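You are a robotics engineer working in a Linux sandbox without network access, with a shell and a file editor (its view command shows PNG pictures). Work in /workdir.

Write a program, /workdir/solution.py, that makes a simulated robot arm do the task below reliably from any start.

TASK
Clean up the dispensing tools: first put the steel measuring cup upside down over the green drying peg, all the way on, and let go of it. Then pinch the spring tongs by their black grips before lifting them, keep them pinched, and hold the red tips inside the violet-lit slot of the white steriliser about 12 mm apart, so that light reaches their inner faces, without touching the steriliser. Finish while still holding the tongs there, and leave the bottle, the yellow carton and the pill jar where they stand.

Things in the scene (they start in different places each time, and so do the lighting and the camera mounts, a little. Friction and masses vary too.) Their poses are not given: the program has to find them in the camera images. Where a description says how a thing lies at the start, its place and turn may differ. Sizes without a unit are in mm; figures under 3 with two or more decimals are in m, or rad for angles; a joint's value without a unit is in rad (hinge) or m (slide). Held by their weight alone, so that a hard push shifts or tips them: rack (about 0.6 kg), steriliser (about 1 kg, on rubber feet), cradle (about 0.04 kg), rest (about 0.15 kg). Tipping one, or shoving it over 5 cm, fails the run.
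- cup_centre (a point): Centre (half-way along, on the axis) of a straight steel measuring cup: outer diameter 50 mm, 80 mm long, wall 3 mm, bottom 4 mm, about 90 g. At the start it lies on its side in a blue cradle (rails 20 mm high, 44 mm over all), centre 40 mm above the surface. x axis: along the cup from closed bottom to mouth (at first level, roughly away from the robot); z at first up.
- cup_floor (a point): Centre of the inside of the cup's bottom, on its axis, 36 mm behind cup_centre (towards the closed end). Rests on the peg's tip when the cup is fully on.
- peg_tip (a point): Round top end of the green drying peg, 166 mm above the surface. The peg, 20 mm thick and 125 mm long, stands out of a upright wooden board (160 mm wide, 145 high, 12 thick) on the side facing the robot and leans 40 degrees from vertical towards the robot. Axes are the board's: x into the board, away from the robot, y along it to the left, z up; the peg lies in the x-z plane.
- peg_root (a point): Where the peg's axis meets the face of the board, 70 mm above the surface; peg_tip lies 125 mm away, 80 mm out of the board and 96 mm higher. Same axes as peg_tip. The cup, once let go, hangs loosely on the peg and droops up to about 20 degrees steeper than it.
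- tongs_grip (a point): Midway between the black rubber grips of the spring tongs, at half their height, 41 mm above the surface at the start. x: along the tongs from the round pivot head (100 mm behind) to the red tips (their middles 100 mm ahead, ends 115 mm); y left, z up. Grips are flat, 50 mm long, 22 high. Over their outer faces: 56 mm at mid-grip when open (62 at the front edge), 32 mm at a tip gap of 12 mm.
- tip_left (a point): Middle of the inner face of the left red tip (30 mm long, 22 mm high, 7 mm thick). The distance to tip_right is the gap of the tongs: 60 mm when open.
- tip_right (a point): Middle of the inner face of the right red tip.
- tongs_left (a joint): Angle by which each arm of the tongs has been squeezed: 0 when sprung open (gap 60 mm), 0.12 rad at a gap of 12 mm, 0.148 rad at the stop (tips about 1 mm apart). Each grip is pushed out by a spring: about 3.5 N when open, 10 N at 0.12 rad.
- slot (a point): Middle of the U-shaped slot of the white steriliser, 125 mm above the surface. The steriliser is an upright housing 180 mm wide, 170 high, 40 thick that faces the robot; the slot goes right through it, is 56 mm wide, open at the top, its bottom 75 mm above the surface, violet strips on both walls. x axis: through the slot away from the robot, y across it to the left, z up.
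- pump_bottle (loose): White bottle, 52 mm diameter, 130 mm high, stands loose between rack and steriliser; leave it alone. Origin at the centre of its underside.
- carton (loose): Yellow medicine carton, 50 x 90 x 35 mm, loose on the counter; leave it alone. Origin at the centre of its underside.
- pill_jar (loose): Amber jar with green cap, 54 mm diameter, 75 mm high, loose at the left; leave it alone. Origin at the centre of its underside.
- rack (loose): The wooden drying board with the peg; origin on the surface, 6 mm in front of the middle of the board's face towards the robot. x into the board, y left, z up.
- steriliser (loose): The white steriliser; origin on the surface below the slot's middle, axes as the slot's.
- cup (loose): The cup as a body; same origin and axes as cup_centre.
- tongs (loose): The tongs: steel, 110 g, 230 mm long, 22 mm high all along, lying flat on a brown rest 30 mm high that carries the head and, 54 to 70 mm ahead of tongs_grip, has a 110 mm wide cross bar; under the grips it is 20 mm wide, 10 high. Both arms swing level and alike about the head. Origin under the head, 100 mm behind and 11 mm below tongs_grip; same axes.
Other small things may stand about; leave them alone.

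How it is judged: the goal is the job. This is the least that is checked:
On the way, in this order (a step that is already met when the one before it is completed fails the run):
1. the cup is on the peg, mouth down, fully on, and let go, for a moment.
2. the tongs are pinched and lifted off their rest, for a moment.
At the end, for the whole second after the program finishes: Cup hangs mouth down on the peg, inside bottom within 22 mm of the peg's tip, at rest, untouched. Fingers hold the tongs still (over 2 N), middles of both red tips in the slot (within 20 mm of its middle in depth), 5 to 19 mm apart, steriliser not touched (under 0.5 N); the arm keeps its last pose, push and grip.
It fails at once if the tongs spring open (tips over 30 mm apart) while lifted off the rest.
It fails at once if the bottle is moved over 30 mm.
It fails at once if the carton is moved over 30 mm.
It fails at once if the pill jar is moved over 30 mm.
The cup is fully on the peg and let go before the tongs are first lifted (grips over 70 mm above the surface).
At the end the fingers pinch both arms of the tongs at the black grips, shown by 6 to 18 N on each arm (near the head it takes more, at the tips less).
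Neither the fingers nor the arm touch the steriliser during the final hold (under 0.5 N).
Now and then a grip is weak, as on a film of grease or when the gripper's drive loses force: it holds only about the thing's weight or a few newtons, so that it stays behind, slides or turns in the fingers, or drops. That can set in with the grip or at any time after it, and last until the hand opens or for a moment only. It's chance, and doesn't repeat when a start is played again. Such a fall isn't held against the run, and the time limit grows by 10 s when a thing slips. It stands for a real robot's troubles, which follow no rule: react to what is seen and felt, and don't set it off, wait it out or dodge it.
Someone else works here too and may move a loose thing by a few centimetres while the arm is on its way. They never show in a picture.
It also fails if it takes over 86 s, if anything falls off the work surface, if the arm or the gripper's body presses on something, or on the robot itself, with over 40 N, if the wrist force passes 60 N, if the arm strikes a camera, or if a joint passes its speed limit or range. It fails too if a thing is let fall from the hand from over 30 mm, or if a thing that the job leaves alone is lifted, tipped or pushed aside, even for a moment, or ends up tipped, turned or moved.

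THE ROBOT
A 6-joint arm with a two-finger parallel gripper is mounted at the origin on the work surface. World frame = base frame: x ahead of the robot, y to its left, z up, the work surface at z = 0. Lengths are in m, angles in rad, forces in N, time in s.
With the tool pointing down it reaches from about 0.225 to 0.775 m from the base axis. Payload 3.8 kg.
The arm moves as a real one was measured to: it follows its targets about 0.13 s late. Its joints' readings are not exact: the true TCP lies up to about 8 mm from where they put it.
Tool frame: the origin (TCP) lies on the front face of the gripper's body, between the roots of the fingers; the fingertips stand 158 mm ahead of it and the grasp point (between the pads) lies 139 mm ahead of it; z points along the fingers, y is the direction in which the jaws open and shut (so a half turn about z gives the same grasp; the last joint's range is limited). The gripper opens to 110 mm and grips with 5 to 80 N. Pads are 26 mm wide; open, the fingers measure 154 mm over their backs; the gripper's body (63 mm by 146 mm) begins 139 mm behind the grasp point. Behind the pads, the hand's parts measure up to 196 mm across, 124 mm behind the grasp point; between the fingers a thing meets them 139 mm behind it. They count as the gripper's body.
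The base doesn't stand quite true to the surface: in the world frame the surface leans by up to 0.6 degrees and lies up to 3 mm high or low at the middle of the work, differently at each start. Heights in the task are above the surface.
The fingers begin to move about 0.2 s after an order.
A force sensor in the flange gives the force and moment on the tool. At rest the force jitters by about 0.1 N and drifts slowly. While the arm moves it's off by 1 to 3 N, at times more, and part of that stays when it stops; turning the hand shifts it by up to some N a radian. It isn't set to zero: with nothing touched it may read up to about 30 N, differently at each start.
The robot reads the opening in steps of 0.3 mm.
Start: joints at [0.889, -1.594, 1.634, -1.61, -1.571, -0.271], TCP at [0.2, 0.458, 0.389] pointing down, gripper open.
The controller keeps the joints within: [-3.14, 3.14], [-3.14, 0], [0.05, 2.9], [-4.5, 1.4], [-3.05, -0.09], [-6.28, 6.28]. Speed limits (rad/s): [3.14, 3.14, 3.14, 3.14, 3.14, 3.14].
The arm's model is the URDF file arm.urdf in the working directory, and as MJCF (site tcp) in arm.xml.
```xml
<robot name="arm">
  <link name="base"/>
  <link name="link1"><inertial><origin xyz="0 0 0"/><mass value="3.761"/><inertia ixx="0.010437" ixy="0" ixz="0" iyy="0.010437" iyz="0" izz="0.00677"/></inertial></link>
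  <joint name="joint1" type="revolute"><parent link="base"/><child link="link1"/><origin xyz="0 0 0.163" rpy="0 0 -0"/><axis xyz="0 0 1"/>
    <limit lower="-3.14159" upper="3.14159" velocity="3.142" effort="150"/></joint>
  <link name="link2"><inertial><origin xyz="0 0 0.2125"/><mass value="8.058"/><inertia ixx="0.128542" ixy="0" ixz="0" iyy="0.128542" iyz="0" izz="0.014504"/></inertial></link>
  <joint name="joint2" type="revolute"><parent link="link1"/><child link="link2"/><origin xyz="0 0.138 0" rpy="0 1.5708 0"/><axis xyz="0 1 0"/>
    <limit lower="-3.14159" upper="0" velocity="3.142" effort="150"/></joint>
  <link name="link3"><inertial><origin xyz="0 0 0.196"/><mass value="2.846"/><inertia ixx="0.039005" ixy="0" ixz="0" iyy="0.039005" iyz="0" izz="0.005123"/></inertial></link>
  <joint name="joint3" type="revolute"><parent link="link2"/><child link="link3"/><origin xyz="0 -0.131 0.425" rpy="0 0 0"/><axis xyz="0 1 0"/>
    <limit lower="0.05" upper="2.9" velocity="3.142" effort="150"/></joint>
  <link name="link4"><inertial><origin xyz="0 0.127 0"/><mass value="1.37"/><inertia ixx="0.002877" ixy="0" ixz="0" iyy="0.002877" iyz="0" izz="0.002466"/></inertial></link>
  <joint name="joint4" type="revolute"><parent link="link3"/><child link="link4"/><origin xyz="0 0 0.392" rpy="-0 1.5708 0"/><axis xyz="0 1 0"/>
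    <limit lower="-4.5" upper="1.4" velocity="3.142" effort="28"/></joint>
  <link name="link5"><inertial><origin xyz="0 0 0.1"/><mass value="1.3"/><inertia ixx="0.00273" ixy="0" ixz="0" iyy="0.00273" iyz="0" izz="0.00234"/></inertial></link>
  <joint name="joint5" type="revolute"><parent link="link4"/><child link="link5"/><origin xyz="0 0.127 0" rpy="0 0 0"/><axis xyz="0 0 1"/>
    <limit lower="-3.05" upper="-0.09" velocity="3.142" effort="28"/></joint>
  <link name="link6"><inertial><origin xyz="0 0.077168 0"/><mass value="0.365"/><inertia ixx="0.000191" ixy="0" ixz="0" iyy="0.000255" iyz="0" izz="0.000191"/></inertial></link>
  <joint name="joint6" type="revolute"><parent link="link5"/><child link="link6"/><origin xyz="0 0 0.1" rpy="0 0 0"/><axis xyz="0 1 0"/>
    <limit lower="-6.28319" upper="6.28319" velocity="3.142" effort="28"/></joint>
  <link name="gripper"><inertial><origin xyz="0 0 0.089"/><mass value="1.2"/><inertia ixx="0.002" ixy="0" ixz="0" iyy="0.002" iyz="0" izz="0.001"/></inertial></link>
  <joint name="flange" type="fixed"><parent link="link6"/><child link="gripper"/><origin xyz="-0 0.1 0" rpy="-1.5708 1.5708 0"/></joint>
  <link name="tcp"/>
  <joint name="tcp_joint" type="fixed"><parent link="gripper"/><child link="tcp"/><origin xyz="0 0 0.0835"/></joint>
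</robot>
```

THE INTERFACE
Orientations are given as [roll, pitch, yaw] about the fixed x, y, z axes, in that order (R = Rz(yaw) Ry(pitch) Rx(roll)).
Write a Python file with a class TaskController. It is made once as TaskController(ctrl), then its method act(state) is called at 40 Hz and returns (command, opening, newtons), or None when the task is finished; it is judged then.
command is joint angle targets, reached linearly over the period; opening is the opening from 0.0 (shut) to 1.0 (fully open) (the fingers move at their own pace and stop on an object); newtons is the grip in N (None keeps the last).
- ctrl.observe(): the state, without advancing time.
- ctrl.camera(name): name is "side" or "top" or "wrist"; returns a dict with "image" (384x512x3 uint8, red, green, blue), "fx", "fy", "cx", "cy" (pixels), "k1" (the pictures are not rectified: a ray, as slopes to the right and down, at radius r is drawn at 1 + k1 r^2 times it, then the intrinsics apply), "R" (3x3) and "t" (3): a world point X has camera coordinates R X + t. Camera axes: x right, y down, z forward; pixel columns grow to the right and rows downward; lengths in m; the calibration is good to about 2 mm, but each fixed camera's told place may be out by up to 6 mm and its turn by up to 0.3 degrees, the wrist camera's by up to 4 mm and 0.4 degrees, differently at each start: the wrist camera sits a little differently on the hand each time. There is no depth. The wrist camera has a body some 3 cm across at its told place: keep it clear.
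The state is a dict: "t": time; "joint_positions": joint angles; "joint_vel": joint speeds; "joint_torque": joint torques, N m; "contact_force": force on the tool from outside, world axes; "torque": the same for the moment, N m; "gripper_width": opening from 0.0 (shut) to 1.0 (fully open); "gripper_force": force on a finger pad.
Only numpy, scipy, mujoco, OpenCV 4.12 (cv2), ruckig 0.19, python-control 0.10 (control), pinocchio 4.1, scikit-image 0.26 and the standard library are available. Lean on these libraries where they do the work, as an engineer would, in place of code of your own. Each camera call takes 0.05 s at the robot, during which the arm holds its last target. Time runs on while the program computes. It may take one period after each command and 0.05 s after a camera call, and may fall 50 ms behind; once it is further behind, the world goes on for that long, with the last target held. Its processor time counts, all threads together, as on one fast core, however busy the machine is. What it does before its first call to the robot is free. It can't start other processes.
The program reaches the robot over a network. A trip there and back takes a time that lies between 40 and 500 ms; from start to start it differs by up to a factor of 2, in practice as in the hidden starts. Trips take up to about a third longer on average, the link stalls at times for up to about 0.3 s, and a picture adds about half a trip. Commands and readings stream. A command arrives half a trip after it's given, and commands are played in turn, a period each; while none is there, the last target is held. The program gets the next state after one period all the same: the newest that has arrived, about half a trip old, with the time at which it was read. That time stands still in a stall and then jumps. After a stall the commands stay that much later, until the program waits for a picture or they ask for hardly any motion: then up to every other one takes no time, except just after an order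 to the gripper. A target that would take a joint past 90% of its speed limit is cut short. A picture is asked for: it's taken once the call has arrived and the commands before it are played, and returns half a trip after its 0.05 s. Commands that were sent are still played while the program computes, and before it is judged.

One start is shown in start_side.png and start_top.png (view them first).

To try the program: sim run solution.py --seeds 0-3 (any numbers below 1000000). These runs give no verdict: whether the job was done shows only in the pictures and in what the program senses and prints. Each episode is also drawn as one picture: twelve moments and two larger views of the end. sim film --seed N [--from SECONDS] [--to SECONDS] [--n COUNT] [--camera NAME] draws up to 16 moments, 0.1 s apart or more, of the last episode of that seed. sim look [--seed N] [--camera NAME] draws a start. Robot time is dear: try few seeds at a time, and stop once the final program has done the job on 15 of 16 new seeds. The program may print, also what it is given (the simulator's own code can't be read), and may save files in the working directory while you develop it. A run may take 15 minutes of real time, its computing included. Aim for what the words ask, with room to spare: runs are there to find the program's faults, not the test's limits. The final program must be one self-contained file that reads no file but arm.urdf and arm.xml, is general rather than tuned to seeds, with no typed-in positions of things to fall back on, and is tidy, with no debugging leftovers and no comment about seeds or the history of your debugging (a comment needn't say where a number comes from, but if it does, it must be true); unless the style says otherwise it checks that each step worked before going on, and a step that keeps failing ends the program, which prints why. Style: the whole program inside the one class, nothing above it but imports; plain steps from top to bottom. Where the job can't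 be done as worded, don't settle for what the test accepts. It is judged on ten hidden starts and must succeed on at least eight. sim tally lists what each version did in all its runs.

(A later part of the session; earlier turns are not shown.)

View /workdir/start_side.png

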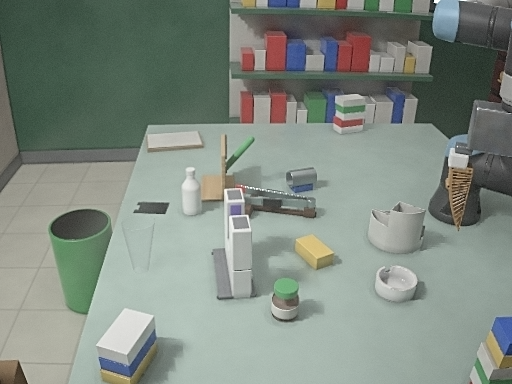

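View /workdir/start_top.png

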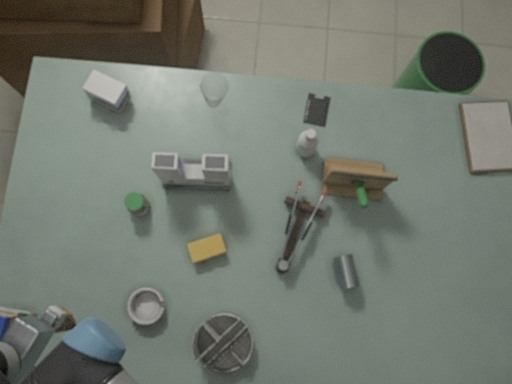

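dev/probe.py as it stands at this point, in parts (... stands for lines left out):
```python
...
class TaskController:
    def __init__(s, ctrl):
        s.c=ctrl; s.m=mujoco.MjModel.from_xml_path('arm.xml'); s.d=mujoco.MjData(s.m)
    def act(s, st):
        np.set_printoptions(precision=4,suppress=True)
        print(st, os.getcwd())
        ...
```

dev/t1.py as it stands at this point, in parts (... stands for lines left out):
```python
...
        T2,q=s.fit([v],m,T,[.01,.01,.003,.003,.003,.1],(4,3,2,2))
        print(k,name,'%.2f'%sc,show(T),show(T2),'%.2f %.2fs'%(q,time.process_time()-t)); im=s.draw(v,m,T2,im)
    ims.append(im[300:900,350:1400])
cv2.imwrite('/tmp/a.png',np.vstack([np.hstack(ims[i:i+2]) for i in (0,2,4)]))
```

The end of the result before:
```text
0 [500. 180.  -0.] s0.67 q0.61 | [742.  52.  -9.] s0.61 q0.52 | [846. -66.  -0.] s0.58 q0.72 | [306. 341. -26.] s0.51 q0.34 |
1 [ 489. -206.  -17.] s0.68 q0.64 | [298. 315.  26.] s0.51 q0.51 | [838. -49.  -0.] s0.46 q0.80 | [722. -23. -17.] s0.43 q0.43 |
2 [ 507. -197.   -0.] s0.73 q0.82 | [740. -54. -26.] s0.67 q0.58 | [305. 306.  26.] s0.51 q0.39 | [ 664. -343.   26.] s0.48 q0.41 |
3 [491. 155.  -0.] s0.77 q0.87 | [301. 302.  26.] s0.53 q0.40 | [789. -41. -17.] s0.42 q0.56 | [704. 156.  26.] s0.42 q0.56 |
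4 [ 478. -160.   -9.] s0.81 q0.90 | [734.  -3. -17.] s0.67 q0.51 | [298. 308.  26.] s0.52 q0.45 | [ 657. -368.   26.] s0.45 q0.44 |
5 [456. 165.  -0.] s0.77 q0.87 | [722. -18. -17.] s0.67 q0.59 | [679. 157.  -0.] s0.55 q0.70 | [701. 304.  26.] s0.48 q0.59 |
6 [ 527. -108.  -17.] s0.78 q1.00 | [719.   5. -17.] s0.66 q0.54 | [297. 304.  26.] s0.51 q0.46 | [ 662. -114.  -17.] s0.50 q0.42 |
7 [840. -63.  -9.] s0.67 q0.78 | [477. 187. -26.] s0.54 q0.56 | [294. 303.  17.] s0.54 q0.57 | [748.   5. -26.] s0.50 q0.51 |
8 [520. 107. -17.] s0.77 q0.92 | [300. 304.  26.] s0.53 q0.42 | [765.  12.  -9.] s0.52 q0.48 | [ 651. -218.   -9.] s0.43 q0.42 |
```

```bash
cd /workdir; python - <<'E'
s=open('solution.py').read()
s=s.replace('''            kernel = np.float32(stamp / max(stamp.sum(), 1) - halo / max(halo.sum(), 1))''','''            core = cv2.distanceTransform(stamp, cv2.DIST_L2, 3)
            kernel = np.float32(core / max(core.sum(), 1) - halo / max(halo.sum(), 1))''')
open('solution.py','w').write(s)
E
python dev/t5.py; python - <<'E'
import sys; sys.path.insert(0,'/workdir/dev')
from view import *
ims=[]
for k in range(6):
    L=pickle.load(open(f'dev/data/s{k}.pkl','rb')); c.p=L[1]; v=s.picture('side')
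    f=v['image'].astype(float); r,g,b=f.transpose(2,0,1); m=np.uint8((b-(r+g)/2)/(f.mean(2)+10)>.3)
    n,_,st,ce=cv2.connectedComponentsWithStats(m)
    P=[(s.unproject(v,p,.01),a) for p,a in zip(ce[1:],st[1:,4])]
    print(k,[((p[:2]*1000).round(),a) for p,a in P if np.hypot(*p[:2])<.9], show(load(k)['fits'][4]['r'][0])[:2])
E
```

```text
0 [500. 180.  -0.] s0.85 q0.61 | [739.  52.  -9.] s0.79 q0.55 | [846. -66.  -0.] s0.74 q0.72 | [308. 307.  26.] s0.58 q0.62 |
1 [ 487. -206.  -17.] s0.82 q0.74 | [727. -26. -17.] s0.59 q0.41 | [835. -49.  -0.] s0.58 q0.80 | [297. 313.  26.] s0.57 q0.46 |
2 [ 507. -197.   -9.] s0.82 q0.77 | [743. -57. -26.] s0.81 q0.42 | [ 664. -346.   26.] s0.60 q0.37 | [307. 306.  26.] s0.58 q0.35 |
3 [491. 155.  -0.] s0.90 q0.87 | [301. 299.  26.] s0.59 q0.51 | [783. -38. -17.] s0.59 q0.52 | [730.  84.  26.] s0.55 q0.51 |
4 [ 478. -160.   -9.] s0.91 q0.90 | [731.  -3. -17.] s0.84 q0.50 | [298. 305.  26.] s0.59 q0.39 | [ 654. -368.   26.] s0.56 q0.45 |
5 [456. 165.  -0.] s0.84 q0.87 | [719. -18. -26.] s0.82 q0.58 | [679. 155.  -0.] s0.59 q0.70 | [707. 309.  17.] s0.56 q0.54 |
6 [ 527. -108.  -17.] s0.86 q1.00 | [716.   8. -17.] s0.82 q0.45 | [840. -65. -17.] s0.59 q0.75 | [297. 301.  26.] s0.57 q0.54 |
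7 [840. -63.  -9.] s0.79 q0.78 | [477. 187. -17.] s0.75 q0.84 | [742.   7.  -9.] s0.68 q0.47 | [294. 303.  17.] s0.60 q0.57 |
8 [520. 107. -17.] s0.91 q0.92 | [768.   9.  -9.] s0.71 q0.57 | [302. 302.  26.] s0.59 q0.36 | [ 666. -348.   26.] s0.56 q0.47 |
0 [(array([496., 196.]), np.int32(213))] [500.  174.8]
1 [(array([-324., -431.]), np.int32(1)), (array([-338., -440.]), np.int32(1)), (array([ 491., -200.]), np.int32(132)), (array([608.,   0.]), np.int32(72)), (array([112., 466.]), np.int32(90))] [ 489.3 -222.9]
2 [(array([-127., -890.]), np.int32(345)), (array([ 187., -871.]), np.int32(225)), (array([ 509., -165.]), np.int32(114)), (array([131., 493.]), np.int32(242))] [ 497.9 -206.9]
3 [(array([-361., -478.]), np.int32(1)), (array([-334., -458.]), np.int32(2)), (array([ 708., -173.]), np.int32(33)), (array([484., 178.]), np.int32(197)), (array([117., 487.]), np.int32(407))] [496.  156.8]
4 [(array([ 486., -139.]), np.int32(20)), (array([ 459., -138.]), np.int32(1)), (array([106., 477.]), np.int32(32)), (array([113., 474.]), np.int32(1))] [ 485.1 -162.9]
5 [(array([ 181., -870.]), np.int32(194)), (array([675., -52.]), np.int32(54)), (array([461., 183.]), np.int32(194)), (array([108., 459.]), np.int32(90)), (array([124., 496.]), np.int32(5)), (array([126., 504.]), np.int32(1))] [462.  161.6]
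```

```bash
cd /workdir; cp solution.py dev/v1.py; python - <<'E'
old=open('solution.py').read()
def between(a,b): return old[old.index(a):old.index(b)]
head='''import itertools

import cv2
import mujoco
import numpy as np
from scipy.interpolate import CubicSpline
from scipy.spatial.transform import Rotation


class TaskController:
    """Hangs the cup on the peg, then holds the pinched tongs in the steriliser.

    Poses are 4x4 matrices in metres; the hand's pose is that of its grasp point. A model is a list
    of convex parts, (colour, vertices), written in mm. A thing is found by fitting its model's
    outline to a picture: roughly with the top camera, then with the wrist camera just before each
    move that needs it. Steps are generators that yield one command a period, and raise
    RuntimeError when their check fails.
    """

    RATE = 40
    TRIES = 4
    FULL_OPENING = 0.110
    TRAVEL_HEIGHT = 0.25
    CONTACT_FORCE = 12
    CUP_FORCE = 25
    PINCH_WIDTH, PINCH_FORCE, TIP_GAP = 0.0312, 17, 0.012

    def __init__(self, ctrl):
        cv2.setNumThreads(1)
        self.ctrl = ctrl
        self.arm = mujoco.MjModel.from_xml_path("arm.xml")
        self.arm_data = mujoco.MjData(self.arm)
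        self.opening, self.force = self.FULL_OPENING, self.CUP_FORCE
        self.cup_hung = False
        self.squeeze = 0.0      # of the tongs as they lie
        self.false_cups = []    # places where the wrist camera saw no cup after all
        self.picked_at = None   # the hand's pose when it took what it carries
        self.held = None        # the carried thing's pose in the hand
        self.steps = self.job()

    def act(self, state):
        self.state = state
        try:
            return next(self.steps, None)
        except RuntimeError as trouble:
            self.say(f"giving up: {trouble}")
            return None

    def say(self, text):
        print(f"{self.state['t']:5.1f} s  {text}")

    # ---------------------------------------------------------------- the job

    def job(self):
        self.q = np.array(self.state["joint_positions"])
        self.lookout = self.hand_pose()
        self.calibrate_wrist_camera()
        self.survey()

        for attempt in range(self.TRIES):
            try:
                if attempt:
                    yield from self.withdraw()
                    yield from self.find_cup_again()
                if not self.cup_hung:
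                    yield from self.pick_cup()
                    yield from self.hang_cup()
                break
            except RuntimeError as trouble:
                self.say(trouble)
        else:
            raise RuntimeError("the cup could not be hung on the peg")
        self.say("the cup hangs on the peg")

        for attempt in range(self.TRIES):
            try:
                if attempt:
                    yield from self.withdraw()
                    yield from self.find_tongs_again()
                yield from self.pick_tongs()
                yield from self.hold_tongs_in_slot()
                break
            except RuntimeError as trouble:
                self.say(trouble)
        else:
            raise RuntimeError("the tongs could not be held in the slot")
        self.say("done")

    def survey(self):
        """Finds everything roughly in the top picture."""
        view = self.picture("top")
        turns = np.arange(-0.45, 0.46, 0.15)
        self.rack = self.find(view, "rack", self.rack_model(), self.grid(0, turns), 0.065)
        self.steriliser = self.find(view, "steriliser", self.steriliser_model(), self.grid(0, turns), 0.065)
        self.tongs = self.find(view, "tongs", self.tongs_model(), self.tongs_guesses(view, 0.041), 0.01)
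        self.hide(view, self.steriliser_model(), self.steriliser)

        # From above the bottle looks much like the cup, so it is found first and masked out.
        between = self.pose(*(self.rack[:3, 3] + self.steriliser[:3, 3]) / 2)
        self.bottle = self.match(view, self.bottle_model(), between, 0.12)[1]
        self.hide(view, self.bottle_model(), self.bottle)
        self.cup = self.find(view, "cup", self.cup_model(), self.grid(0.04, turns), 0.065)
        self.hide(view, self.cup_model(), self.cup, margin=6)
        self.other_grey = (view["mask"]["grey"] > 0.5) & (view["free"] > 0)

    def pick_cup(self):
        self.opening = 0.095 if self.cup[2, 3] > 0.032 else 0.075
        yield from self.travel(self.raised(self.cup @ self.cup_grasp() @ self.pose(z=-0.11)))
        view = yield from self.look()
        self.rack = self.track(view, "rack", self.rack_model(), self.rack, required=False)
        self.false_cups.append(self.cup[:3, 3])
        self.cup = self.track(view, "cup", self.cup_model(), self.cup, quality=0.6)
        self.false_cups.pop()

        grasp = self.cup_grasp()
        self.cup = yield from self.descend("cup", self.cup_model(), self.cup, grasp)
        yield from self.grip(0, self.CUP_FORCE)
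        self.picked_at, self.held = self.hand_pose(), np.linalg.inv(grasp)
        self.feel_cup()
        yield from self.move(self.picked_at @ self.pose(z=-0.11), 0.2)
        self.see_cup_in_hand((yield from self.look()))

    def hang_cup(self):
        # How far short of fully on the cup is at each look: clear, just before the tip, just on, on.
        stages = [0.135, 0.092, 0.058, 0.003]
        stage = 0
        yield from self.travel(self.hand_for(self.cup_on_peg(stages[0])))
        for _ in range(14):
            free = yield from self.move(self.hand_for(self.cup_on_peg(stages[stage])), 0.12, guarded=True)
            view = yield from self.look()
            self.see_cup_in_hand(view)
            cup = view["hand"] @ self.held
            self.hide(view, self.cup_model(), cup)
            self.rack = self.track(view, "rack", self.rack_model(), self.rack, rise=0.0005 if stage else 0.003)
            error = (np.linalg.inv(self.cup_on_peg(stages[stage])) @ cup)[:3, 3]
            if stage > 1 and (not free or np.hypot(*error[1:]) > 0.011):
                self.say("the cup is out of line with the peg: backing off")
                yield from self.move(self.hand_for(cup @ self.pose(x=stages[stage] - stages[0])), 0.15)
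                stage = 0
            elif np.linalg.norm(error) < (0.04, 0.005, 0.006, 0.006)[stage]:
                stage += 1
                if stage == len(stages):
                    break
        else:
            raise RuntimeError("the cup does not go on the peg")

        yield from self.grip(0.085, self.CUP_FORCE, seconds=0.4)
        self.picked_at = None
        yield from self.move(self.hand_pose() @ self.pose(z=-0.10), 0.2)
        self.cup_hung = self.cup_hangs((yield from self.look()))
        if not self.cup_hung:
            raise RuntimeError("the cup is not seen hanging on the peg")

    def pick_tongs(self):
        self.opening = 0.095 if self.tongs[2, 3] > 0.032 else 0.082
        model = self.tongs_model(self.squeeze)
        yield from self.travel(self.raised(self.tongs @ self.tongs_grasp() @ self.pose(z=-0.11)))
        self.tongs = self.track((yield from self.look()), "tongs", model, self.tongs)

        grasp = self.tongs_grasp()
        self.tongs = yield from self.descend("tongs", model, self.tongs, grasp)
        yield from self.grip(self.PINCH_WIDTH, self.PINCH_FORCE, seconds=0.6)
        self.picked_at, self.held = self.hand_pose(), np.linalg.inv(grasp)
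        yield from self.set_gap(self.see_tongs_in_hand((yield from self.look())))
        yield from self.move(self.picked_at @ self.pose(z=-0.11), 0.2)
        self.see_tongs_in_hand((yield from self.look()))

    def hold_tongs_in_slot(self):
        # Height of the tips at each look: above the steriliser, just in the slot, at its middle.
        stages = [0.205, 0.163, 0.125]
        stage = 0
        yield from self.travel(self.hand_for(self.tongs_in_slot(stages[0])))
        for _ in range(12):
            yield from self.move(self.hand_for(self.tongs_in_slot(stages[stage])), 0.12, guarded=True)
            view = yield from self.look()
            before = self.held
            gap = self.see_tongs_in_hand(view)
            slid = np.linalg.norm(self.apply(self.held - before, [0.1, 0, 0]))
            self.steriliser = self.track(view, "steriliser", self.steriliser_model(), self.steriliser, rise=0.003)
            tips = self.apply(np.linalg.inv(self.steriliser) @ view["hand"] @ self.held, [0.1, 0, 0])
            error = abs(tips - [0, 0, stages[stage]])
            if stage and error[1] > 0.012:
                self.say("the tips are out of line with the slot: backing off")
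                yield from self.move(self.pose(z=stages[0] - stages[stage]) @ self.hand_pose(), 0.15)
                stage = 0
            elif abs(gap - self.TIP_GAP) > 0.003:
                yield from self.set_gap(gap)
            elif np.all(error < (0.006, 0.004, 0.008)) and slid < 0.005:
                stage += 1
                if stage == len(stages):
                    self.say(f"tips {gap * 1000:.1f} mm apart, pinched with {self.state['gripper_force']:.1f} N, "
                             f"{np.round(error * 1000, 1)} mm from the slot's middle")
                    return
        raise RuntimeError("the tips do not come to rest in the slot")

    def descend(self, name, model, thing, grasp):
        """Brings the open fingers round a thing, once it is seen to stay put; returns its pose."""
        yield from self.move(thing @ grasp @ self.pose(z=-0.11))
        for _ in range(4):
            yield from self.move(thing @ grasp @ self.pose(z=-0.06), 0.2, guarded=True)
            before, thing = thing, self.track((yield from self.look()), name, model, thing, rise=0.002)
            if np.abs(self.apply(thing - before, [[0.04, 0, 0], [-0.04, 0, 0]])).max() < 0.007:
                if (yield from self.move(thing @ grasp, 0.1, guarded=True)):
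                    return thing
                raise RuntimeError(f"the fingers met something on the way to the {name}")
        raise RuntimeError(f"the {name} does not stay put")

    def set_gap(self, gap):
        """Corrects the pinch; the tips move twice as far as the grips."""
        if abs(gap - self.TIP_GAP) > 0.002:
            opening = np.clip(self.opening + (self.TIP_GAP - gap) / 2, 0.026, 0.035)
            yield from self.grip(opening, self.PINCH_FORCE)

    # ---------------------------------------------------------------- checks

    def feel_cup(self):
        if not 0.040 < self.width() < 0.055:
            raise RuntimeError("the cup is not in the fingers")

    def see_cup_in_hand(self, view):
        self.feel_cup()
        self.see_in_hand(view, "cup", self.cup_model(), 0.6)

    def see_tongs_in_hand(self, view):
        """Checks the pinch and returns the gap between the tips."""
        if not (self.state["gripper_force"] > 6 and self.width() < 0.038):
            raise RuntimeError("the tongs are not pinched")
        model = self.tongs_model(0.12)
        self.see_in_hand(view, "tongs", model, 0.5)
        along, _, above = np.linalg.inv(self.held)[:3, 3]
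        if abs(along) > 0.015 or above > 0.021 or abs(self.held[2, 0]) > 0.6:
            raise RuntimeError("the tongs sit badly in the fingers")
        tongs = view["hand"] @ self.held
        left, right = (self.fit([view], [part], tongs, (0.001, 0.005, 0, 0, 0, 0))[0]
                       for part in model if part[0] == "red")
        return self.TIP_GAP + (left - right)[:3, 3] @ tongs[:3, 1]

    def see_in_hand(self, view, name, model, quality):
        """Measures the carried thing's pose in the hand: between the pads it can slide and pitch."""
        expected = view["hand"] @ self.held
        spread = (0.004, 0.001, 0.004, 0.002, 0.05, 0.005)
        T, good = self.fit([view], model, expected, spread)
        slips = [expected @ self.pose(z=z, pitch=a) for z in (0, -0.012) for a in np.arange(-0.6, 0.61, 0.1)]
        if good < 0.93:
            slipped, better, _ = self.locate([view], name + " in hand", model, slips, 0.012, spread, tries=8)
            if better > good + 0.08:
                T, good = slipped, better
        if good < quality:
            raise RuntimeError(f"the {name} cannot be made out in the fingers")
        self.held = np.linalg.inv(view["hand"]) @ T

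    def cup_hangs(self, view):
        """Whether the cup is seen over the peg's tip, fully on."""
        floor = self.cup_on_peg(0) @ self.pose(x=-0.036)
        guesses = [floor @ self.pose(pitch=droop) @ self.pose(x=0.036) for droop in (0.1, 0.2, 0.3)]
        spread = (0.004, 0.004, 0.004, 0, 0.08, 0.1)
        T, quality, _ = self.locate([view], "hung cup", self.cup_model(), guesses, 0.008, spread)
        x, y = np.int32(self.project(view, self.apply(floor, [[0.012, 0, 0]]))[0])
        covered = view["mask"]["green"][y - 1:y + 2, x - 1:x + 2].mean() < 0.3
        return covered and quality > 0.5 and np.linalg.norm(self.apply(T, [-0.036, 0, 0]) - floor[:3, 3]) < 0.02

    # ---------------------------------------------------------------- starting a step again

    def withdraw(self):
        """Puts back whatever is still in the fingers and clears the top camera's view."""
        if self.picked_at is not None and self.state["gripper_force"] > 1.5 and self.width() > 0.02:
            if self.opening == 0 and self.hand_pose()[2, 3] > 0.1:
                yield from self.move(self.hand_for(self.hand_pose() @ self.held @ self.pose(x=-0.09)), 0.15)
            if np.linalg.norm((self.hand_pose() - self.picked_at)[:3, 3]) > 0.005:
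                yield from self.travel(self.picked_at @ self.pose(z=-0.11))
                yield from self.move(self.picked_at @ self.pose(z=-0.002), 0.08, guarded=True)
        if self.picked_at is not None:
            yield from self.grip(0.082, self.force, seconds=0.5)
        self.picked_at = None
        if self.hand_pose()[2, 3] < 0.12:
            yield from self.move(self.hand_pose() @ self.pose(z=-0.1), 0.2)
        yield from self.travel(self.lookout)
        yield from self.wait(0.2)

    def find_cup_again(self):
        view = self.picture("top")
        self.rack = self.track(view, "rack", self.rack_model(), self.rack, required=False)
        self.steriliser = self.track(view, "steriliser", self.steriliser_model(), self.steriliser, required=False)
        self.cup_hung = self.cup_hangs(view)
        if self.cup_hung:
            return
        self.hide(view, self.steriliser_model(), self.steriliser)
        self.hide(view, self.bottle_model(), self.bottle)
        view["mask"]["steel"] = view["mask"]["steel"] * np.float32(1 - 0.5 * self.other_grey)
        for place in self.false_cups[-1:] * (len(self.false_cups) % 2):
            self.hide(view, self.cup_model(), self.pose(*place))
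        cup = self.find(view, "cup", self.cup_model(), self.grid(0.03, np.arange(-1.5, 1.6, 0.2)), 0.065)

        # The view into each end tells them apart: the flat bottom mirrors the green counter, the mouth does not.
        views = yield from self.look_from_both_ends(cup)
        self.false_cups.append(cup[:3, 3])
        cup = self.settle(views, "cup", self.cup_model(), cup, (0.01, 0.01, 0.015, 0, 0.1, 0.15))
        self.false_cups.pop()
        greens = []
        for view, end in zip(views, (-40, 40)):
            disc = self.project(view, self.apply(cup, self.rings((end, 8), (end, 16))))
            greens.append(cv2.remap(view["greenness"], np.float32([disc]), None, cv2.INTER_LINEAR).mean())
        self.cup = cup if greens[0] > greens[1] else cup @ self.pose(yaw=np.pi)

    def find_tongs_again(self):
        view = self.picture("top")
        self.steriliser = self.track(view, "steriliser", self.steriliser_model(), self.steriliser, required=False)
        # Ways to lie, as tip height, pitch and squeeze: on the counter, on the rest, with either
        # end on the rest, and with the tips caught in the slot.
        ways = [(0.011, 0, 0), (0.041, 0, 0), (0.045, -0.17, 0), (0.011, 0.15, 0), (0.09, -0.4, 0.045)]
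        found = [(*self.locate([view], "tongs", self.tongs_model(squeeze), self.tongs_guesses(view, z, pitch),
                               0.01, (0.01, 0.01, 0, 0, 0, 0.1)), squeeze) for z, pitch, squeeze in ways]
        tongs, quality, _, _ = max(found, key=lambda f: f[1] * f[2])
        if quality < 0.4:
            raise RuntimeError("the tongs are not to be seen")
        views = yield from self.look_from_both_ends(tongs)
        spread = (0.01, 0.01, 0.015, 0.1, 0.1, 0.1)
        found = [(*self.locate(views, "tongs", self.tongs_model(squeeze), [T], 0.015, spread), squeeze)
                 for T, _, _, squeeze in found if T is not None]
        tongs, _, _, self.squeeze = max(found, key=lambda f: f[1])
        self.tongs = self.settle(views, "tongs", self.tongs_model(self.squeeze), tongs, spread)

    def look_from_both_ends(self, thing):
        """Two wrist pictures of a thing, from behind it and from ahead of it."""
        self.opening = self.FULL_OPENING
        level = self.pose(*thing[:3, 3], yaw=np.arctan2(thing[1, 0], thing[0, 0]))
        views = []
        for tilts in ((35, 28, 21, 14), (-18, -12, -6, 0)):
            poses = [level @ self.grasp_pose(tilt) @ self.pose(z=-0.24) for tilt in tilts]
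            yield from self.travel(next((T for T in poses if self.reachable(self.raised(T))), poses[-1]))
            views.append((yield from self.look()))
        return views

    def settle(self, views, name, model, T, spread):
        """The pose of a fallen thing, height and lean included, that suits all views."""
        guesses = [self.pose(z=z) @ T @ self.pose(yaw=a) for z in (-0.008, 0, 0.012) for a in (-0.1, 0, 0.1)]
        T, quality, _ = self.locate(views, name, model, guesses, 0.02, spread, tries=6)
        if quality < 0.5:
            raise RuntimeError(f"the fallen {name} cannot be made out")
        return T

    # ---------------------------------------------------------------- planning

    def cup_on_peg(self, short):
        """The cup in line with the peg, short of fully on by the given length."""
        return self.rack @ self.pose(z=0.070, pitch=np.radians(50)) @ self.pose(x=0.036 - 0.125 - short)

    def tongs_in_slot(self, height):
        return self.steriliser @ self.pose(x=-0.1, z=height)

    def hand_for(self, thing):
        return thing @ np.linalg.inv(self.held)

    def grasp_pose(self, tilt):
        """The hand in a thing's frame: from above, leaning back by tilt degrees, camera to the front."""
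        return self.pose(pitch=np.pi - np.radians(tilt))

    def cup_grasp(self):
        return self.best_grasp("cup", self.cup, 0.025, (30, 40, 20, 50, 10, 0, -10), self.cup_on_peg(0))

    def tongs_grasp(self):
        tilts = (15, 25, 0, 35, -15) if self.tongs[2, 3] > 0.032 else (0, 15, -15, 30)
        return self.best_grasp("tongs", self.tongs, 0.011, tilts, self.tongs_in_slot(0.125))

    def best_grasp(self, name, thing, half_height, tilts, goal):
        """The first tilt that the arm reaches, here and at the goal, with the most room around the hand."""
        options = []
        for tilt in tilts:
            a = np.radians(tilt)
            fingertips = max(thing[2, 3] - 0.006, half_height) - 0.019 * np.cos(a) - 0.013 * abs(np.sin(a))
            grasp = self.pose(z=max(0, 0.005 - fingertips)) @ self.grasp_pose(tilt)
            hover = thing @ grasp @ self.pose(z=-0.11)
            if all(self.reachable(T) for T in (thing @ grasp, hover, self.raised(hover), goal @ grasp)):
                options.append((self.room([thing @ grasp, hover, self.pose(z=0.05) @ hover]), grasp))
        if not options:
            raise RuntimeError(f"the arm cannot reach the {name}")
        return max(options, key=lambda option: option[0])[1]

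    def room(self, hands):
        """Summed clearance, up to 20 mm each, between the hand's parts and the tall things."""
        things = [(self.rack, self.rack_model()), (self.steriliser, self.steriliser_model()),
                  (self.bottle, self.bottle_model())] + self.cup_hung * [(self.cup_on_peg(0), self.cup_model())]
        random, points = np.random.default_rng(0), []
        for T, model in things:
            for _, vertices in model:
                a, b = random.choice(vertices, (2, 400))
                points.append(self.apply(T, a + random.random((400, 1)) * (b - a)))
        y = self.opening / 2
        parts = [((-0.013, -y - 0.015, -0.03), (0.013, y + 0.015, 0.019)),      # fingertips
                 ((-0.013, -y - 0.035, -0.11), (0.013, y + 0.035, -0.03)),      # fingers
                 ((-0.032, -y - 0.045, -0.23), (0.032, y + 0.045, -0.11)),      # body
                 ((-0.095, -0.05, -0.33), (0.05, 0.05, -0.18))]                 # camera and wrist
        total = 0.0
        for hand, (low, high) in itertools.product(hands, parts):
            local = self.apply(np.linalg.inv(hand), np.vstack(points))
            total += min(np.maximum(low - local, local - high).max(axis=1).min(), 0.02)
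        return total

    def raised(self, T):
        return self.pose(z=max(0, self.TRAVEL_HEIGHT - T[2, 3])) @ T

    def reachable(self, T):
        guess = np.array([np.arctan2(T[1, 3], T[0, 3]) - 0.3, -1.4, 1.7, -1.9, -1.57, 0])
        guess[5] = (guess[0] - np.arctan2(T[0, 1], -T[1, 1]) + 2 * np.pi) % (2 * np.pi) - np.pi
        return self.joints_for(T, guess) is not None

'''
moving=between('    # ---------------------------------------------------------------- moving','    def move(')+'''    def move(self, goal, speed=0.45, guarded=False):
        """Moves to goal, evenly in distance, bearing and height from the base, peaking at speed.

        A guarded move stops where it meets something and then returns False.
        """
        start = self.hand_pose()
        turn = Rotation.from_matrix(start[:3, :3].T @ goal[:3, :3]).as_rotvec()
        distance, angle = np.linalg.norm(goal[:3, 3] - start[:3, 3]), np.linalg.norm(turn)
        if distance < 3e-4 and angle < 2e-3:
            return True
        a, b = (np.array([np.hypot(x, y), np.arctan2(y, x), z]) for x, y, z in (start[:3, 3], goal[:3, 3]))
        knots = np.linspace(0, 1, 3 + int(distance / 0.03 + angle / 0.2))
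        path = [self.q]
        for u in knots[1:]:
            radius, bearing, z = a + u * (b - a)
            T = self.nudge(start, np.r_[0, 0, 0, u * turn])
            T[:3, 3] = radius * np.cos(bearing), radius * np.sin(bearing), z
            path.append(self.joints_for(T, path[-1]))
            if path[-1] is None:
                raise RuntimeError(f"the arm cannot reach {np.round(T[:3, 3], 3)}")

        # Minimum-jerk timing, within the speed, 1.8 rad/s at the joints and 1.5 m/s^2.
        spline = CubicSpline(knots, path)
        joint_travel = np.abs(spline(knots, 1)).max()
        seconds = max(1.875 * distance / speed, 1.875 * joint_travel / 1.8, np.sqrt(5.8 * distance / 1.5), 0.3)
        at_rest = np.array(self.state["contact_force"])
        for u in np.linspace(0, 1, int(seconds * self.RATE) + 1)[1:]:
            if guarded and np.linalg.norm(self.state["contact_force"] - at_rest) > self.CONTACT_FORCE:
                for self.q in np.linspace(self.q, self.state["joint_positions"], 8)[1:]:
                    yield self.command()
                return False
            self.q = spline(u ** 3 * (10 - 15 * u + 6 * u * u))
            yield self.command()
        return True

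    def travel(self, goal):
        """Up, across above everything on the counter, and down to goal."""
        yield from self.move(self.raised(self.hand_pose()))
        yield from self.move(self.raised(goal))
        yield from self.move(goal)

    def width(self):
        return self.state["gripper_width"] * self.FULL_OPENING

    def grip(self, opening, force, seconds=0.0):
        """Orders the fingers, over the given time, and waits until they have moved and stand still."""
        yield from self.wait(0.1)
        before, self.force = self.width(), force
        for self.opening in np.linspace(before, opening, int(seconds * self.RATE) + 2)[1:]:
            yield self.command()
        last = self.width()
        start = since = self.state["t"]
        while self.state["t"] - start < 2.5:
            yield self.command()
            if abs(self.width() - last) > 0.0005:
                last, since = self.width(), self.state["t"]
            if self.state["t"] - since > 0.2 and (abs(last - before) > 0.005 or abs(last - opening) < 0.001):
                break

'''
models=between('    # ---------------------------------------------------------------- models','    # ---------------------------------------------------------------- seeing')
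models=models.replace('''    def rack_model''','''    def bottle_model(self):
        return [("white", self.apply(self.pose(pitch=-np.pi / 2), self.rings((0, 26), (85, 26), (130, 12))))]

    def rack_model''').replace('"head"','"white"')
see=old[old.index('    # ---------------------------------------------------------------- seeing'):old.index('    def fit(')]
see=see.replace('''        view["hand"] = self.hand_pose()
        view["T"] = self.camera_fix @ view["T"]
''','''        view["hand"] = np.linalg.inv(view["T"]) @ self.told_mount
        view["T"] = self.mount @ np.linalg.inv(view["hand"])
''').replace('"head"','"white"').replace('view["light"] = light','view["light"], view["greenness"] = light, greenness')
see=see.replace('self.fit(view, fingers','self.fit([view], fingers').replace('''        if quality > 0.5:
            self.camera_fix = view["T"] @ seen @ np.linalg.inv(view["T"] @ hand)
''','''        self.told_mount = view["T"] @ hand
        self.mount = view["T"] @ seen if quality > 0.5 else self.told_mount
''').replace('def hide(self, view, model, T):','def hide(self, view, model, T, margin=1):').replace('True, 0, 3)','True, 0, 2 * margin + 1)')
see=see.replace('def tongs_guesses(self, view, z):','def tongs_guesses(self, view, z, pitch=0.0):').replace('0.055 < np.hypot','0.042 < np.hypot').replace('''tips = self.pose(*(left + right) / 2, yaw=''','''tips = self.pose(*(left + right) / 2, pitch=pitch, yaw=''').replace('''red spots that lie as far apart as the open tips.''','''red spots at height z that lie about as far apart as the tips.''')
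tail='''    def fit(self, views, model, guess, spread, windows=(6, 4, 3, 2, 2)):
        """Pulls the outline onto the pictures' edges; spread is how far each of the six freedoms may stray.

        Returns the pose and its quality: the share of the outline that lies on an edge.
        """
        spread, x = np.array(spread), np.zeros(6)
        for window in windows:
            T = self.nudge(guess, x * spread)
            varied = [self.nudge(guess, (x + 0.01 * e) * spread) for e in np.eye(6)]
            rows = []
            for view in views:
                points, normals, measured = np.split(self.edges(view, model, T, window), [3, 5], axis=1)
                pixels = self.project(view, self.apply(T, points))
                slopes = [((self.project(view, self.apply(U, points)) - pixels) * normals).sum(1) for U in varied]
                rows.append(np.c_[np.column_stack(slopes) / 0.01, measured])
            rows = np.vstack(rows)
            J, offset, strength = rows[:, :6], rows[:, 6], rows[:, 7]
            step = np.zeros(6)
            for _ in range(4):
                weight = 0.25 * strength / (1 + (3 * (offset - J @ step) / window) ** 2)
                step = np.linalg.solve(J.T @ (J * weight[:, None]) + np.eye(6), J.T @ (weight * offset) - x)
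            x += step
        return self.nudge(guess, x * spread), strength[abs(offset - J @ step) < 1.3].sum() / max(len(offset), 30)

    def locate(self, views, name, model, guesses, reach, spread, tries=3):
        """Matches all guesses and fits the best few; returns the best pose, its quality and its match score."""
        matches = sorted((self.match(views[0], model, T, reach) for T in guesses), key=lambda m: -m[0])
        results = [(*self.fit(views, model, T, spread), score) for score, T in matches[:tries]]
        return max(results, key=lambda r: r[1] * r[2], default=(None, 0, 0))

    def find(self, view, name, model, guesses, reach):
        """A level thing anywhere near the guesses."""
        T, quality, score = self.locate([view], name, model, guesses, reach, (0.01, 0.01, 0, 0, 0, 0.1), tries=6)
        if quality < 0.35 or score < 0.2:
            raise RuntimeError(f"the {name} cannot be found in the top picture")
        return T

    def track(self, view, name, model, T, rise=0.0005, quality=0.4, required=True):
        """A thing that may have been moved a few centimetres from T; rise is the doubt about its height."""
        guesses = [T @ self.pose(yaw=a) for a in np.arange(-0.24, 0.25, 0.06)]
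        found, good, score = self.locate([view], name, model, guesses, 0.055, (0.01, 0.01, rise, 0, 0, 0.1))
        if good > (quality if required else 0.7) and score > 0.25:
            return found
        if required:
            raise RuntimeError(f"the {name} cannot be made out in the wrist picture")
        return T
'''
open('solution.py','w').write(head+moving+models+see+tail)
w=open('dev/wrap.txt').read()
w=w.replace("def locate(s, view,","def locate(s, views,").replace("Base.locate(s, view,","Base.locate(s, views,").replace("        s.fits.append(","        view=views[-1]\n        s.fits.append(").replace(", fix=s.camera_fix","")
w=w.replace("    def act(s, st):","""    def see_in_hand(s, view, name, model, quality):
        b=s.held
        try: Base.see_in_hand(s, view, name, model, quality)
        finally:
            T=view['hand']@s.held
            s.fits.append(dict(pic=len(s.pics)-1, name=name+' held hand', model=model, r=(T,s.fit([view],model,T,(0,)*6,(2,))[1],0), T=view['T'], hand=view['hand'], free=np.packbits(view['free']), held=b, cpu=0))
    def act(s, st):""")
open('dev/wrap.txt','w').write(w)
E
cat > dev/t6.py <<'E'
from view import *
import time
ims=[]
for k in range(9):
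    D=load(k); c.p=D['pics'][1]; s.state=c.p['st']; t=time.process_time(); s.survey(); t=time.process_time()-t
    print(k,'%.2f'%t,*[show(T)[[0,1,5]] for T in (s.rack,s.steriliser,s.tongs,s.bottle,s.cup)])
    v=s.picture('top'); im=cv2.resize(v['image'][...,::-1],None,fx=2,fy=2); draw(v,s.bottle_model(),s.bottle,im,2); draw(v,s.cup_model(),s.cup,im,2,(0,0,255)); ims.append(im[180:620,300:900])
    s.q=D['pics'][0]['q']; s.opening=.095; t=time.process_time()
    print('   ',show(s.cup_grasp()),show(s.tongs_grasp()),time.process_time()-t)
    for f in D['fits']:
        if f['pic']==7 and f['name']=='rack': s.rack=f['r'][0]; fix=f['T']@np.linalg.inv(np.vstack([np.c_[D['pics'][7]['R'],D['pics'][7]['t']],[0,0,0,1]]))
    c.p=D['pics'][8]; v=s.picture('wrist'); v['T']=fix@v['T']
    L=s.locate; 
    def spy(*a,**k):
        r=L(*a,**k); print('    hung',show(np.linalg.inv(s.cup_on_peg(0))@r[0]),'%.2f %.2f'%r[1:]); return r
    s.locate=spy; print('    ',s.cup_hangs(v))
    c.p=dict(D['pics'][1]); print('    empty',s.cup_hangs(s.picture('top')))
    if k: c.p['image']=cv2.resize(cv2.imread(f'pics/film_17_{k}.png')[675:,600:,::-1],(512,384),interpolation=cv2.INTER_AREA); v=s.picture('top'); s.locate=L; s.rack=s.track(v,'r',s.rack_model(),s.rack,required=False); s.locate=spy; print('    top',s.cup_hangs(v))
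    s.locate=L
cv2.imwrite('/tmp/a.png',tile(ims,3))
E
OMP_NUM_THREADS=1 python dev/t6.py
```

View /tmp/a.png

```text
0 1.28 [627.8 241.4  -0.9] [ 689.1 -218.2    3.8] [537.8 -44.2 -23.8] [739.8  54.2   0. ] [499.3 180.5   2. ]
    [  0.   0.   0. 180.  30. 180.] [  0.   0.   0. 180.  15. 180.] 0.08084707999999985
    hung [  1.4   0.4 -12.   -0.1   0.5  -1.5] 0.87 0.78
     True
    hung [  0.5 -11.4  -8.2   0.8  15.8   2.7] 0.34 0.00
    empty False
1 1.78 [ 659.2 -200.9   12.2] [619.8 275.3  -1.8] [521.6 -49.2   6.4] [726.5 -24.3   0. ] [ 485.5 -201.8    0.6]
    [  0.   0.   0. 180.  30. 180.] [  0.   0.   0. 180.  15. 180.] 0.11194815599999997
    hung [  0.6   0.7 -10.4  -0.    0.6  -0.8] 0.99 0.73
     True
    hung [  3.9 -13.9   1.9  -0.1   6.2  -1. ] 0.24 0.00
    empty False
    hung [ -5.3  10.  -10.2  -0.3   5.6  -3.4] 0.80 0.54
    top True
2 1.76 [679.7 234.4  -6.3] [ 638.5 -240.    -7.6] [532.  -13.7  -2.8] [747.4 -59.8   0. ] [ 505.9 -200.9    6.7]
    [  0.   0.   0. 180.  30. 180.] [  0.   0.   0. 180.  15. 180.] 0.08688517100000048
    hung [  1.    0.7 -10.4   0.1   0.7   2.4] 0.95 0.84
     True
    hung [ -7.9  -9.6 -17.9  -0.7  18.9  -2.2] 0.49 0.00
    empty False
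    hung [ -2.8   2.8 -11.1   0.8  18.9   2.6] 0.60 0.64
    top True
3 1.83 [ 644.5 -219.1   -2.6] [698.5 148.   -6.2] [521.6 -16.7 -17.2] [784.6 -35.6   0. ] [491.8 153.9  -6.3]
    [  0.   0.   0. 180.  30. 180.] [  0.   0.   0. 180.  15. 180.] 0.07499606899999911
    hung [  5.6  -0.3 -14.3   0.7  17.7   2.4] 0.86 0.88
     True
    hung [ -7.4  -3.5 -16.5   0.1  12.3   0.7] 0.33 0.00
    empty False
    hung [-4.1 -7.5 -6.9 -0.1  5.1 -0.8] 0.73 0.72
    top True
4 1.73 [650.5 194.2 -10.4] [ 631.7 -265.8   -6. ] [558.  -18.2   9.9] [731.   -0.2   0. ] [ 476.6 -157.4   -9.7]
    [  0.   0.   0. 180.  30. 180.] [  0.   0.   0. 180.  15. 180.] 0.11160276599999897
    hung [  1.5  -0.7 -12.9  -0.2   2.   -2.9] 0.91 0.81
     True
    hung [ -6.2 -12.6 -16.3   1.   16.1   3.4] 0.28 0.00
    empty False
    hung [ -5.5 -17.7 -16.5   1.3  18.7   4.4] 0.62 0.63
    top False
5 1.61 [ 639.8 -161.8    1.6] [675.1 221.6  -8.1] [534.   -0.3   6.2] [714.  -17.1   0. ] [455.  163.6  -5.2]
    [  0.   0.   0. 180.  30. 180.] [  0.   0.   0. 180.  15. 180.] 0.10408752400000054
    hung [  4.1  -0.4 -13.2   0.7  16.2   2.3] 0.88 0.87
     True
    hung [  4.4 -11.2  -1.5  -0.5  11.8  -2.3] 0.55 0.00
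    empty False
    hung [ -8.1  -5.8 -18.2  -1.6  15.3  -5.8] 0.73 0.57
    top True
6 1.57 [679.  167.7  -6. ] [ 649.6 -174.1   -2.8] [526.2  36.1   6.4] [716.3   8.1   0. ] [ 525.9 -106.1  -15. ]
    [  0.   0.   0. 180.  30. 180.] [  0.   0.   0. 180.  15. 180.] 0.08921219799999847
    hung [ 0.1 -1.8 -9.9 -0.1  2.7 -1.8] 0.94 0.74
     True
    hung [ 4.1 12.7 -3.4  0.5 17.4  1.5] 0.34 -0.00
    empty False
    hung [ -6.8 -17.7 -18.    1.   18.1   3.4] 0.69 0.55
    top False
7 1.36 [ 645.8 -184.8   -8.5] [672.2 224.8   6.7] [541.2  -6.8  -5.5] [742.1   5.7   0. ] [474.2 188.5 -13.5]
    [  0.   0.   0. 180.  30. 180.] [  0.   0.   0. 180.  15. 180.] 0.06191622799999763
    hung [ -5.2  14.1 -17.6   0.3  17.4   1. ] 0.55 0.18
     False
    hung [ -5.6 -11.3 -14.8  -0.6  19.   -1.8] 0.53 0.00
    empty True
    hung [-0.9 -9.4 -6.7  0.3 11.5  1.6] 0.21 0.00
    top False
8 1.31 [641.3 203.2   6.6] [ 639.4 -237.1   -2.4] [521.5 -16.1   8.5] [769.1  12.    0. ] [520.7 108.3 -18.5]
    [  0.   0.   0. 180.  30. 180.] [  0.   0.   0. 180.  15. 180.] 0.06383557199999856
    hung [  0.7   0.9 -10.8  -0.1  -2.4  -2.1] 0.98 0.79
     True
    hung [ -2.5   8.3 -11.3  -0.7  16.1  -2.5] 0.40 0.00
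    empty False
    hung [ -8.6 -12.6 -19.3   1.2  17.7   4. ] 0.30 0.40
    top False
```

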